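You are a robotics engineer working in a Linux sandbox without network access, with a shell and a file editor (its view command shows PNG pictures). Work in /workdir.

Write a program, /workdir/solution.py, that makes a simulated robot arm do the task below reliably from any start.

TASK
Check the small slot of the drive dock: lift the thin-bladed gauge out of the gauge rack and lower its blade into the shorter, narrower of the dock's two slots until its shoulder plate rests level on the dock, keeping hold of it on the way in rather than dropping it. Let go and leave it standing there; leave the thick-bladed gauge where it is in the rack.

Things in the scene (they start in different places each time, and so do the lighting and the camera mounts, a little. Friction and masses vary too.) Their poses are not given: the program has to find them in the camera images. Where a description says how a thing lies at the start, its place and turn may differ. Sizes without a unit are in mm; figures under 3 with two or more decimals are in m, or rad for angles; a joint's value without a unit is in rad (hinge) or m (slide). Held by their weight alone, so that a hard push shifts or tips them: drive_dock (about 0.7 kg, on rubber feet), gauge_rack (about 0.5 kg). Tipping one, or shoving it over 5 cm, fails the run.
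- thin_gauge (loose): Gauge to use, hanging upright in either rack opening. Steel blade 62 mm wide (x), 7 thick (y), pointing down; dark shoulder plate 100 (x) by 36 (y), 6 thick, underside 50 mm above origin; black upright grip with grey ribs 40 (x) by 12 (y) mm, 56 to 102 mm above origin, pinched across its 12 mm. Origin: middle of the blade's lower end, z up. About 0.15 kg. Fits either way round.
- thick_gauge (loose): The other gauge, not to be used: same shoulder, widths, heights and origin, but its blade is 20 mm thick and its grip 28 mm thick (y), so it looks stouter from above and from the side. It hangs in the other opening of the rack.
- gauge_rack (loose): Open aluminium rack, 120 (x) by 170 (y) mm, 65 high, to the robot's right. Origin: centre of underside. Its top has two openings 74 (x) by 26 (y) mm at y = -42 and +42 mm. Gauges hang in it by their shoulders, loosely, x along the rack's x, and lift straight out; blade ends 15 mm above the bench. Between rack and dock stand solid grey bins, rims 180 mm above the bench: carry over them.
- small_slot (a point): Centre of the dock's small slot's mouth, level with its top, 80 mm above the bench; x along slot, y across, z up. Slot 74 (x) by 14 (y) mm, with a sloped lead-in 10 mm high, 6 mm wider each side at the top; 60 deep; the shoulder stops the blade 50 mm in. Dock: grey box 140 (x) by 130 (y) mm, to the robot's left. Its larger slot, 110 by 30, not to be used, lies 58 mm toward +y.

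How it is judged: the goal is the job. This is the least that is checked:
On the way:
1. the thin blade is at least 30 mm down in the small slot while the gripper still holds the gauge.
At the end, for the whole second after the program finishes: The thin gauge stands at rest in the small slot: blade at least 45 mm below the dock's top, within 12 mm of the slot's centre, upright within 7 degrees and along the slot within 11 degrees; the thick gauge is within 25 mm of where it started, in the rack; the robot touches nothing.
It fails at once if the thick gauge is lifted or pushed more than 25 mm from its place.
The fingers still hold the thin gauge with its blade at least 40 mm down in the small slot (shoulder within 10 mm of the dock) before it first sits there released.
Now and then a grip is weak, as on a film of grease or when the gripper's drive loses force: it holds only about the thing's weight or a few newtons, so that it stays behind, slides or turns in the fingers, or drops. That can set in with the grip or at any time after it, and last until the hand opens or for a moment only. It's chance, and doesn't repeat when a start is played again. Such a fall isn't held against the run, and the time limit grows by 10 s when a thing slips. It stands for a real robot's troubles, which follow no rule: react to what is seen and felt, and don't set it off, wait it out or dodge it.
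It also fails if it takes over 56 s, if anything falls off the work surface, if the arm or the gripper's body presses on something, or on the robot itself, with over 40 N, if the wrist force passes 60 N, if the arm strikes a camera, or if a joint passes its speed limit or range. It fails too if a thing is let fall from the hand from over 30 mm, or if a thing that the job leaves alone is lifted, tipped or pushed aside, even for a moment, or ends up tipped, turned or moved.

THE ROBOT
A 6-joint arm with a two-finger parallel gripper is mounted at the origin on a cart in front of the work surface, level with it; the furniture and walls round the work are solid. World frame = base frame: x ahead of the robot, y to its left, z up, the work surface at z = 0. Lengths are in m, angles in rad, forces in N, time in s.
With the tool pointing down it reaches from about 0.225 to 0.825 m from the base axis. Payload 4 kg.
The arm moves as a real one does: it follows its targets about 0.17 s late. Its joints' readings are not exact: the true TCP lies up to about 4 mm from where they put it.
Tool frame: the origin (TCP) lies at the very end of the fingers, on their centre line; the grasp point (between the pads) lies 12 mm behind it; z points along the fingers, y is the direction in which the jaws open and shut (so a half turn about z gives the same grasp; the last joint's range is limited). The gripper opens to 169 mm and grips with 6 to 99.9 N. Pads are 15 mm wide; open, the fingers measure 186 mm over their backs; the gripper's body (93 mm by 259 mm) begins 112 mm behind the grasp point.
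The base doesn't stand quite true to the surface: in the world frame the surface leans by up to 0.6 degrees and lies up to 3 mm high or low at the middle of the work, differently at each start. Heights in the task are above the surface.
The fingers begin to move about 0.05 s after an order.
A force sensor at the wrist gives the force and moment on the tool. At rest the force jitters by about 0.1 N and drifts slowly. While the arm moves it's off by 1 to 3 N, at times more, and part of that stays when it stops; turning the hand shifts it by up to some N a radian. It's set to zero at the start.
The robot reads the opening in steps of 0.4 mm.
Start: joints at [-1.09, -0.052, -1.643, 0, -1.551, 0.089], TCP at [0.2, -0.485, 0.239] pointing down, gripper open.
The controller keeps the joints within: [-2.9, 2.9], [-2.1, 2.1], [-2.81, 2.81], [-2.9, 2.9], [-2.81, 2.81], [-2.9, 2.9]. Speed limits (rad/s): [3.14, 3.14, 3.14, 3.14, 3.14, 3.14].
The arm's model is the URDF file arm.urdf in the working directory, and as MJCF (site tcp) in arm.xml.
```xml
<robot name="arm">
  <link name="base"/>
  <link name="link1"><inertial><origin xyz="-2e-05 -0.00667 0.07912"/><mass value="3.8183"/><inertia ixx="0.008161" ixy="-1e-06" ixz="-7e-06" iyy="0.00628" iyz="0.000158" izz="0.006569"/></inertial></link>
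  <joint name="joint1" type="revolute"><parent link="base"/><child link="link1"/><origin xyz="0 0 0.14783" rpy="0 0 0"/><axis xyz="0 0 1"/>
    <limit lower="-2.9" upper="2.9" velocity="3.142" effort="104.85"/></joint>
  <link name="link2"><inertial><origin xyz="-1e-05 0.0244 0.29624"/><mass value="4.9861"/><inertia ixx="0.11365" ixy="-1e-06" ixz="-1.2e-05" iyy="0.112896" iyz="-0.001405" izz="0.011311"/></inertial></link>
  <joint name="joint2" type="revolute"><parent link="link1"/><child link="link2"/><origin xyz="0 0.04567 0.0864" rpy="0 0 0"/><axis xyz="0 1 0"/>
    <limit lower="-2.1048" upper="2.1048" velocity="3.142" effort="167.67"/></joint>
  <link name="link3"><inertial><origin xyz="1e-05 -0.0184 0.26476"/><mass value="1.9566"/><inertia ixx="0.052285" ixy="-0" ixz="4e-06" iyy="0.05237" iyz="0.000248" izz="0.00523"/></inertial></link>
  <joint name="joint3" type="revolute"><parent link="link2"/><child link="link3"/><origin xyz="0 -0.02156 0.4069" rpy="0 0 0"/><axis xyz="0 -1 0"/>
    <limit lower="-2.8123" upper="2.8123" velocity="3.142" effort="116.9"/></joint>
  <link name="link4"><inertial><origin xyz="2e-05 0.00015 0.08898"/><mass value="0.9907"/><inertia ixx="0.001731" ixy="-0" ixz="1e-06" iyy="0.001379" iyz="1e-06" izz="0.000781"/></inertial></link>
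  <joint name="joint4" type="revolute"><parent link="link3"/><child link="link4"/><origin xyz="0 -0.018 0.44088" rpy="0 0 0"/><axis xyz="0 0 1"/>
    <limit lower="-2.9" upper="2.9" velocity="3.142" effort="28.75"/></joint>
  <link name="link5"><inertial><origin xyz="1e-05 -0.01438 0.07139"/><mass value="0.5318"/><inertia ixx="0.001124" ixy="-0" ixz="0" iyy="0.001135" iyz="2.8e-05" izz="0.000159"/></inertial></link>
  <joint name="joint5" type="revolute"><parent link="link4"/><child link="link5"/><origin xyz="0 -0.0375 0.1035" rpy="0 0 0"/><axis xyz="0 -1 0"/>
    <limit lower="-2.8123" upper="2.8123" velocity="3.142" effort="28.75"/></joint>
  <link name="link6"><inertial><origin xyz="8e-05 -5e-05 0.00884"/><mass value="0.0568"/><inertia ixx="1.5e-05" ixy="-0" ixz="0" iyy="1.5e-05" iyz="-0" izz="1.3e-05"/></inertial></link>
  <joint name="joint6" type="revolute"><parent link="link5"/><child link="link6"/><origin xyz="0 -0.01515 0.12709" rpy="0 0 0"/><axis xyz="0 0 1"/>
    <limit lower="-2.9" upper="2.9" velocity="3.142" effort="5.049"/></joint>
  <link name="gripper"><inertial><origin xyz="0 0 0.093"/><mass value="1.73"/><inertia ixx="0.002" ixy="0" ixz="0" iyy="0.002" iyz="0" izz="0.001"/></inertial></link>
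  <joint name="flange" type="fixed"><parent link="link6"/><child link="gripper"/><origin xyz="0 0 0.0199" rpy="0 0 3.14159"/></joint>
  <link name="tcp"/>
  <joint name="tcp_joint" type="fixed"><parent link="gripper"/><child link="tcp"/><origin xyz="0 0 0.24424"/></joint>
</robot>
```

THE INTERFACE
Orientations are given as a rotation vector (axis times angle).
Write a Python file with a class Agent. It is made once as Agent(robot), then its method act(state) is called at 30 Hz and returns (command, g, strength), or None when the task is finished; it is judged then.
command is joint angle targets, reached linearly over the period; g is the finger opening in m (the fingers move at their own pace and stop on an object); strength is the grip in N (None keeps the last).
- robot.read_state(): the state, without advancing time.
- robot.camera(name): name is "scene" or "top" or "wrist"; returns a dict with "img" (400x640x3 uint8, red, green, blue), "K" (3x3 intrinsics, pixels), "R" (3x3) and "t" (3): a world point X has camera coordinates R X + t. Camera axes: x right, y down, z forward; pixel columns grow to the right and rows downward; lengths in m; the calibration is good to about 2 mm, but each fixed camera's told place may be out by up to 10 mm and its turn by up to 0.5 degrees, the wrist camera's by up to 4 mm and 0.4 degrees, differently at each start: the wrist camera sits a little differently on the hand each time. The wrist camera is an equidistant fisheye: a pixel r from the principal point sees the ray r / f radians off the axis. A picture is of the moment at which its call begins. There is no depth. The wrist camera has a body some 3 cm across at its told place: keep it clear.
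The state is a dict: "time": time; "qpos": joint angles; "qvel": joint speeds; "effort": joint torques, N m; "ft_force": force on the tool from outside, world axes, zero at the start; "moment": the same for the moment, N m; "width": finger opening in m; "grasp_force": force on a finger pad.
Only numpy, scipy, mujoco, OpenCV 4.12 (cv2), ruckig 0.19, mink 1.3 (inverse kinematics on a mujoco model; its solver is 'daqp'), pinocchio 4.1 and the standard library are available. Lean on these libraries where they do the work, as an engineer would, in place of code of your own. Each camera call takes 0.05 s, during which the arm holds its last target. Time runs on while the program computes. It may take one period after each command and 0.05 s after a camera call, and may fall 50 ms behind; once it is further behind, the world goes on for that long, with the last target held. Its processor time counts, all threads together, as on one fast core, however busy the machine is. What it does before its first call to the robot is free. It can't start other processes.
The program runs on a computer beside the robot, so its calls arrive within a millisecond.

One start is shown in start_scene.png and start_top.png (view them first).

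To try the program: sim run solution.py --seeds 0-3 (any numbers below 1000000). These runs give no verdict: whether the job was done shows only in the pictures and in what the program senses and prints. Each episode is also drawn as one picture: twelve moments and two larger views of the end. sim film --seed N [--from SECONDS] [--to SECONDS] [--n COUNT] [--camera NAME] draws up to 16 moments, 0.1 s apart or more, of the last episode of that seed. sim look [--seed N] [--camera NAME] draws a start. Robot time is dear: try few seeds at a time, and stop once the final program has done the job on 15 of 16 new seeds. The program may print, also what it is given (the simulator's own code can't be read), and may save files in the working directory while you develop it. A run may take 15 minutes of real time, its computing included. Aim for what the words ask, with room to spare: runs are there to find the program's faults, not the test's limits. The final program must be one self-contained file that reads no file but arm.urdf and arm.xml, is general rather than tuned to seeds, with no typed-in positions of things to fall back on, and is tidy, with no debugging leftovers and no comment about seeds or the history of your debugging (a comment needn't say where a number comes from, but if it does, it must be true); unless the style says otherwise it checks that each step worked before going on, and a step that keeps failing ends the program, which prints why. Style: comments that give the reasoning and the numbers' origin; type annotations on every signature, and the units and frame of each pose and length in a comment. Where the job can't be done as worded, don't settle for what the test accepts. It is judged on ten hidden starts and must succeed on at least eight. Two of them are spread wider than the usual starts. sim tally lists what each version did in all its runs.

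```bash
cd /workdir; ls -la; cat arm.xml; sim --help; nproc
```

View /workdir/start_scene.png

View /workdir/start_top.png

```text
total 652
drwxr-xr-x  3 agent agent   4096 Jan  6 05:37 .
drwxr-xr-x 23 root  root    4096 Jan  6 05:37 ..
-rw-r--r--  1 agent agent   3042 Jan  1  1970 arm.urdf
-rw-r--r--  1 agent agent   2086 Jan  1  1970 arm.xml
drwxr-xr-x  2 agent agent   4096 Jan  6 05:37 pics
-rw-r--r--  1 agent agent 299327 Jan  1  1970 start_scene.png
-rw-r--r--  1 agent agent 341557 Jan  1  1970 start_top.png
<mujoco model="arm">
  <compiler angle="radian" eulerseq="XYZ"/>
  <worldbody>
    <body name="link1" pos="0 0 0.14783" euler="0 0 0">
      <joint name="joint1" axis="0 0 1" range="-2.9 2.9" armature="0.595"/>
      <inertial pos="-2e-05 -0.00667 0.07912" mass="3.8183" fullinertia="0.008161 0.00628 0.006569 -1e-06 -7e-06 0.000158"/>
      <body name="link2" pos="0 0.04567 0.0864" euler="0 0 0">
        <joint name="joint2" axis="0 1 0" range="-2.1048 2.1048" armature="1.03"/>
        <inertial pos="-1e-05 0.0244 0.29624" mass="4.9861" fullinertia="0.11365 0.112896 0.011311 -1e-06 -1.2e-05 -0.001405"/>
        <body name="link3" pos="0 -0.02156 0.4069" euler="0 0 0">
          <joint name="joint3" axis="0 -1 0" range="-2.8123 2.8123" armature="0.488"/>
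          <inertial pos="1e-05 -0.0184 0.26476" mass="1.9566" fullinertia="0.052285 0.05237 0.00523 -0 4e-06 0.000248"/>
          <body name="link4" pos="0 -0.018 0.44088" euler="0 0 0">
            <joint name="joint4" axis="0 0 1" range="-2.9 2.9" armature="0.0502"/>
            <inertial pos="2e-05 0.00015 0.08898" mass="0.9907" fullinertia="0.001731 0.001379 0.000781 -0 1e-06 1e-06"/>
            <body name="link5" pos="0 -0.0375 0.1035" euler="0 0 0">
              <joint name="joint5" axis="0 -1 0" range="-2.8123 2.8123" armature="0.0492"/>
              <inertial pos="1e-05 -0.01438 0.07139" mass="0.5318" fullinertia="0.001124 0.001135 0.000159 -0 0 2.8e-05"/>
              <body name="link6" pos="0 -0.01515 0.12709" euler="0 0 0">
                <joint name="joint6" axis="0 0 1" range="-2.9 2.9" armature="0.00808"/>
                <inertial pos="8e-05 -5e-05 0.00884" mass="0.0568" fullinertia="1.5e-05 1.5e-05 1.3e-05 -0 0 -0"/>
                <body name="gripper" pos="0 0 0.0199" euler="0 0 3.14159">
                  <inertial pos="0 0 0.093" mass="1.73" diaginertia="0.002 0.002 0.001"/>
                  <site name="tcp" pos="0 0 0.24424"/>
                </body>
              </body>
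            </body>
          </body>
        </body>
      </body>
    </body>
  </worldbody>
</mujoco>usage: sim [-h] {run,look,film,tally} ...

positional arguments:
  {run,look,film,tally}

options:
  -h, --help            show this help message and exit
4
```

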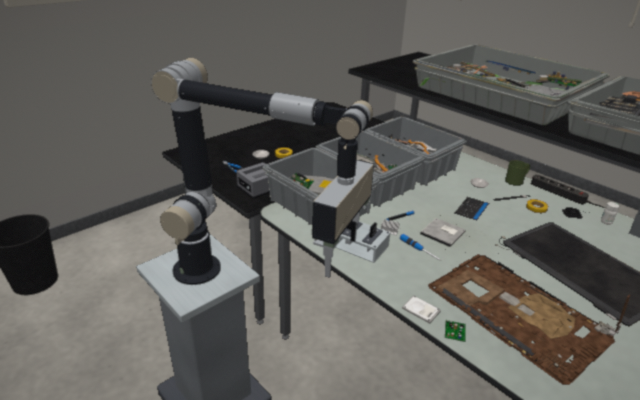

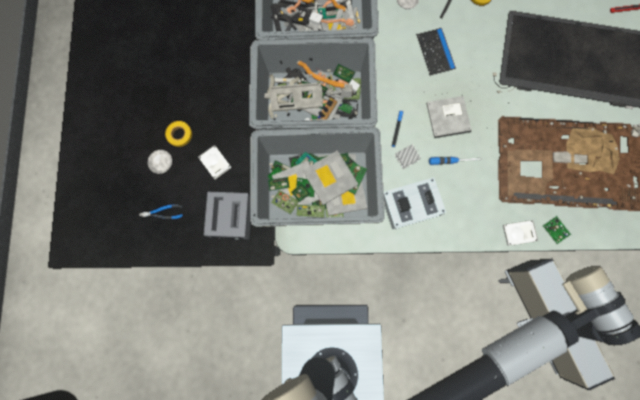

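```bash
cd /workdir; ls pics; for c in run look film tally; do sim $c --help; done; sim tally; for s in 1 2 3 4 5 6; do sim look --seed $s --camera top; done; sim look --seed 1 --camera wrist
```

```text
usage: sim run [-h] [--seeds SEEDS] [--film] program

positional arguments:
  program

options:
  -h, --help     show this help message and exit
  --seeds SEEDS
  --film
usage: sim look [-h] [--seed SEED] [--camera CAMERA]

options:
  -h, --help       show this help message and exit
  --seed SEED
  --camera CAMERA
usage: sim film [-h] [--seed SEED] [--from START] [--to STOP] [--n N]
                [--camera CAMERA]

options:
  -h, --help       show this help message and exit
  --seed SEED
  --from START
  --to STOP
  --n N
  --camera CAMERA
usage: sim tally [-h] [program]

positional arguments:
  program

options:
  -h, --help  show this help message and exit
no runs yet
picture: /workdir/pics/look_1.png
picture: /workdir/pics/look_2.png
picture: /workdir/pics/look_3.png
picture: /workdir/pics/look_4.png
picture: /workdir/pics/look_5.png
picture: /workdir/pics/look_6.png
picture: /workdir/pics/look_7.png
```

```bash
cd /workdir; python3 -c "
import cv2,numpy as np
I=[cv2.imread(f'pics/look_{i}.png') for i in range(1,8)]
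print([i.shape for i in I])
cv2.imwrite('pics/m.png',np.vstack([np.hstack(I[i:i+2]) for i in (0,2,4)]))"
```

View /workdir/pics/m.png

View /workdir/pics/look_7.png

```text
[(400, 640, 3), (400, 640, 3), (400, 640, 3), (400, 640, 3), (400, 640, 3), (400, 640, 3), (400, 640, 3)]
```

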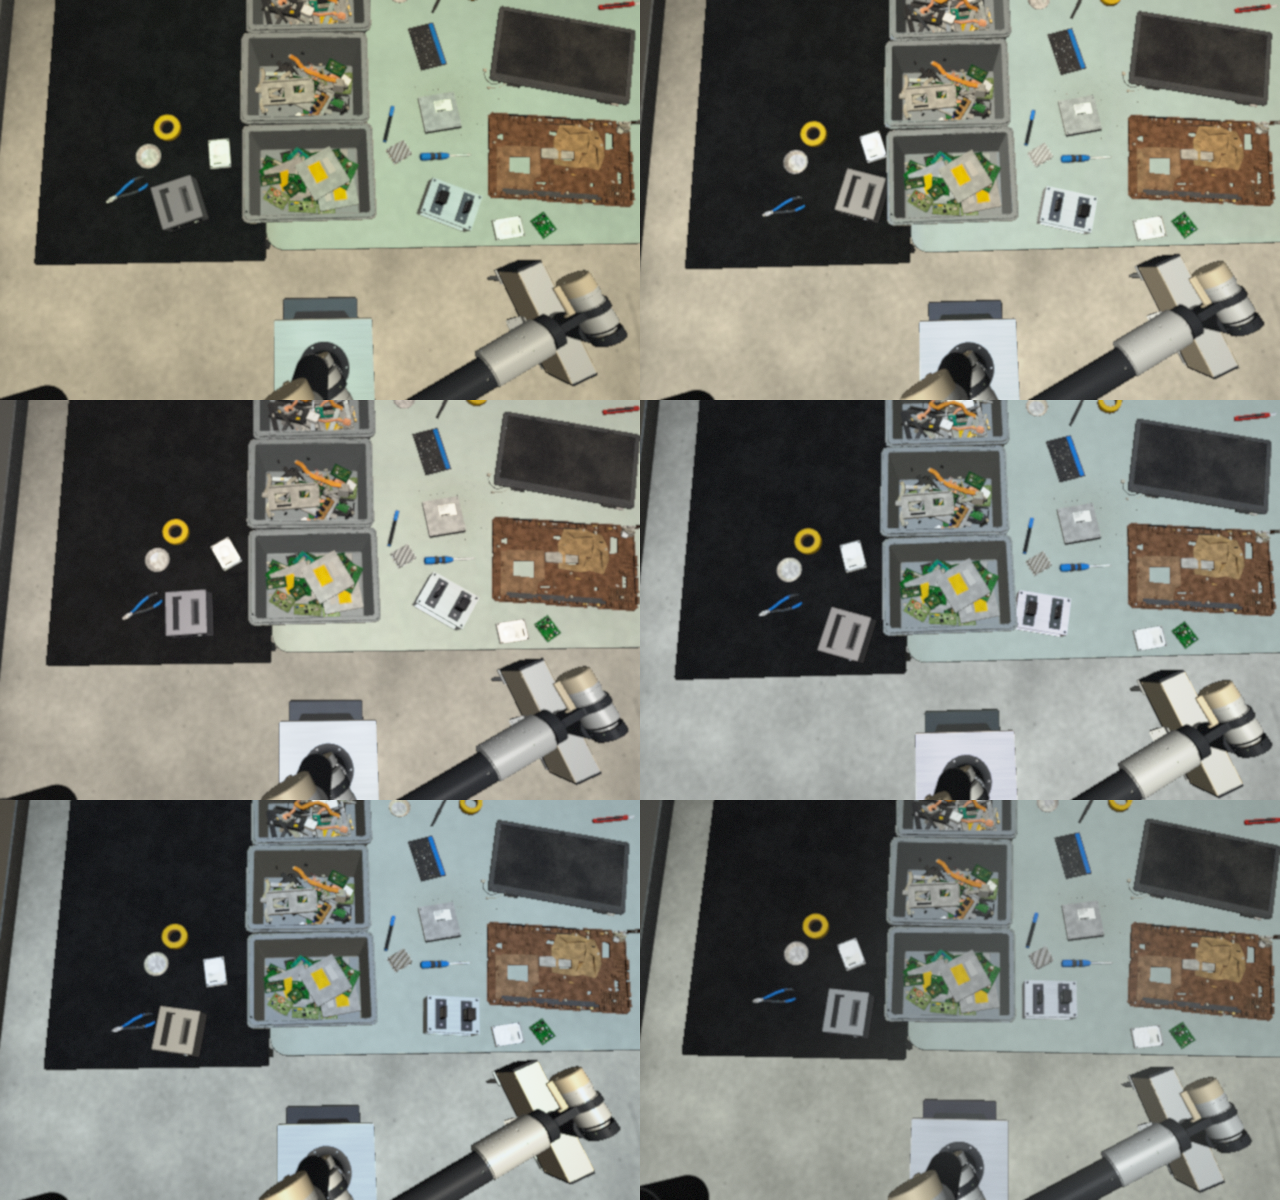

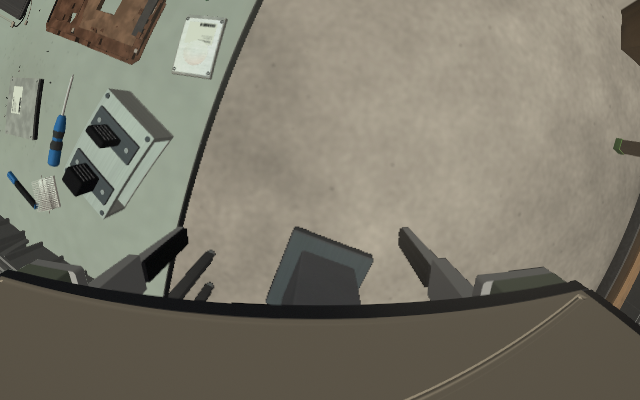

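```bash
cd /workdir; mkdir -p dev; cat > dev/p0.py <<'E'
import numpy as np, mujoco, pickle, time
np.set_printoptions(precision=4,suppress=True)
class Agent:
    def __init__(s,r):
        s.r=r
    def act(s,st):
        m=mujoco.MjModel.from_xml_path('arm.xml');d=mujoco.MjData(m);d.qpos[:]=st['qpos'];mujoco.mj_forward(m,d)
        p=d.site_xpos[0];R=d.site_xmat[0].reshape(3,3)
        print(st,p,R)
        C={n:s.r.camera(n) for n in('top','scene','wrist')}
        for n,c in C.items():
            print(n,c.keys(),c['K'],c['R'],-np.array(c['R']).T@c['t'])
        print('cam in tool',R.T@(-c['R'].T@c['t']-p),R.T@c['R'].T)
        pickle.dump(C,open(f'dev/start_{int(time.time()*1000)}.pk','wb'))
E
sim run dev/p0.py --seeds 1; ls dev pics
```

```text
seed 1: ran (1.45 s)
  peaks (forces smoothed over 0.04 s; joint_speed as a share of its limit): {'wrist_N': 0.02, 'joint_speed': 0.0}
  printed:
    {'time': 0.0, 'qpos': array([-1.0901, -0.0525, -1.6453,  0.0036, -1.5516,  0.0888]), 'qvel': array([-0.0002,  0.0003, -0.0023,  0.0006,  0.0026,  0.0016]), 'effort': array([  1.8536, -24.4857,  22.206 ,  -1.3325,   0.0465,   0.0663]), 'ft_force': array([0., 0., 0.]), 'moment': array([0.0068, 0.0045, 0.0025]), 'grasp_force': 0.0, 'width': 0.16902599999999998} [ 0.2012 -0.4835  0.2372] [[ 0.3818 -0.9242  0.0018]
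     [-0.9242 -0.3818  0.0042]
     [-0.0032 -0.0033 -1.    ]]
    top dict_keys(['img', 'K', 'R', 't']) [[410.7641   0.     317.138 ]
     [  0.     410.7641 205.0056]
     [  0.       0.       1.    ]] [[-0.019  -0.9998  0.002 ]
     [-0.9906  0.0185 -0.1353]
     [ 0.1353 -0.0046 -0.9908]] [0.329  0.0293 1.368 ]
    scene dict_keys(['img', 'K', 'R', 't']) [[478.2463   0.     313.3823]
     [  0.     478.2463 200.5484]
     [  0.       0.       1.    ]] [[ 0.7498 -0.6616 -0.0097]
     [-0.3447 -0.378  -0.8592]
     [ 0.5648  0.6476 -0.5115]] [-0.5431 -1.2227  1.0671]
    wrist dict_keys(['img', 'K', 'R', 't']) [[309.7069   0.     319.6044]
     [  0.     309.7069 200.4794]
     [  0.       0.       1.    ]] [[-0.9239 -0.3826 -0.0037]
     [-0.3719  0.896   0.2427]
     [-0.0896  0.2256 -0.9701]] [ 0.213  -0.5683  0.461 ]
    cam in tool [ 0.0822  0.0208 -0.2241] [[ 0.0008 -0.9709 -0.2396]
     [ 1.      0.0008 -0.0002]
     [ 0.0004 -0.2396  0.9709]]
1 run
dev:
p0.py
start_1799216007300.pk

pics:
look_1.png
look_2.png
look_3.png
look_4.png
look_5.png
look_6.png
look_7.png
m.png
```

```bash
cd /workdir; cat > dev/coarse.py <<'E'
import numpy as np, cv2
def project(c,X,fish):
    P=X@c['R'].T+c['t'];K=c['K']
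    if fish:
        r=np.hypot(P[...,0],P[...,1]);s=np.arctan2(r,P[...,2])/np.maximum(r,1e-9)
    else: s=1/P[...,2]
    return P[...,:2]*s[...,None]*K[0,0]+K[:2,2]
def rect(c,xr,yr,z,res,fish=False):
    xs=np.arange(*xr,res);ys=np.arange(*yr,res)
    X=np.stack([*np.meshgrid(xs,ys,indexing='ij'),np.full((len(xs),len(ys)),z)],-1)
    uv=project(c,X,fish).astype(np.float32)
    return cv2.remap(c['img'],uv,None,cv2.INTER_LINEAR),xs,ys
DOCK=[(0,0,.16,.15,.1),(0,0,.14,.13,.6),(0,-.028,.08,.02,.2),(0,.03,.11,.03,.2)]
RACK=[(0,0,.13,.18,.7),(0,0,.12,.17,.85),(0,-.042,.1,.036,.25),(0,.042,.1,.036,.25),(0,-.042,.04,.03,.05),(0,.042,.04,.03,.05)]
def find(c,T,z,yr):
    res=.003
    I,xs,ys=rect(c,(.15,.8),yr,z,res);I=cv2.cvtColor(I,cv2.COLOR_RGB2GRAY).astype(np.float32)
    g=np.arange(-37,38)*res;x,y=np.meshgrid(g,g,indexing='ij');S=[]
    yaws=np.radians(np.arange(-180,180,6))
    for a in yaws:
        u=x*np.cos(a)+y*np.sin(a);v=-x*np.sin(a)+y*np.cos(a);t=np.zeros(x.shape,np.float32)
        for cx,cy,w,h,val in T:t[(abs(u-cx)<w/2)&(abs(v-cy)<h/2)]=val
        S.append(np.nan_to_num(cv2.matchTemplate(I,t,cv2.TM_CCOEFF_NORMED,mask=(t>0).astype(np.float32)),posinf=0,neginf=0))
    S=np.array(S);k,i,j=np.unravel_index(S.argmax(),S.shape);b=S.max();M=S.max(0);M[max(i-20,0):i+20,max(j-20,0):j+20]=0
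    return np.array([xs[i+37],ys[j+37],yaws[k],b,M.max()])
if __name__=='__main__':
    import pickle,glob,time
    np.set_printoptions(precision=3,suppress=True)
    c=pickle.load(open(glob.glob('dev/start*pk')[0],'rb'))['top']
    for i in range(1,7):
        c['img']=cv2.imread(f'pics/look_{i}.png')[...,::-1].copy();t=time.process_time()
        print(find(c,DOCK,.08,(0,.7)),find(c,RACK,.068,(-.7,0)),time.process_time()-t)
E
python3 dev/coarse.py
```

```text
[0.525 0.468 0.314 0.846 0.414] [ 0.504 -0.409 -0.419  0.893  0.634] 0.761511173
[ 0.549  0.333 -0.314  0.819  0.411] [ 0.489 -0.334 -0.209  0.893  0.597] 0.750262437
[0.489 0.438 0.    0.855 0.39 ] [ 0.519 -0.397 -0.524  0.903  0.648] 0.7463640799999998
[ 0.423  0.378 -0.314  0.846  0.408] [ 0.48  -0.25  -0.209  0.913  0.764] 0.7467115139999998
[ 0.435  0.468 -0.209  0.858  0.42 ] [ 0.468 -0.412 -0.105  0.866  0.67 ] 0.7441151220000002
[ 0.492  0.375 -0.105  0.839  0.404] [ 0.522 -0.277  0.     0.888  0.671] 0.7353644959999999
```

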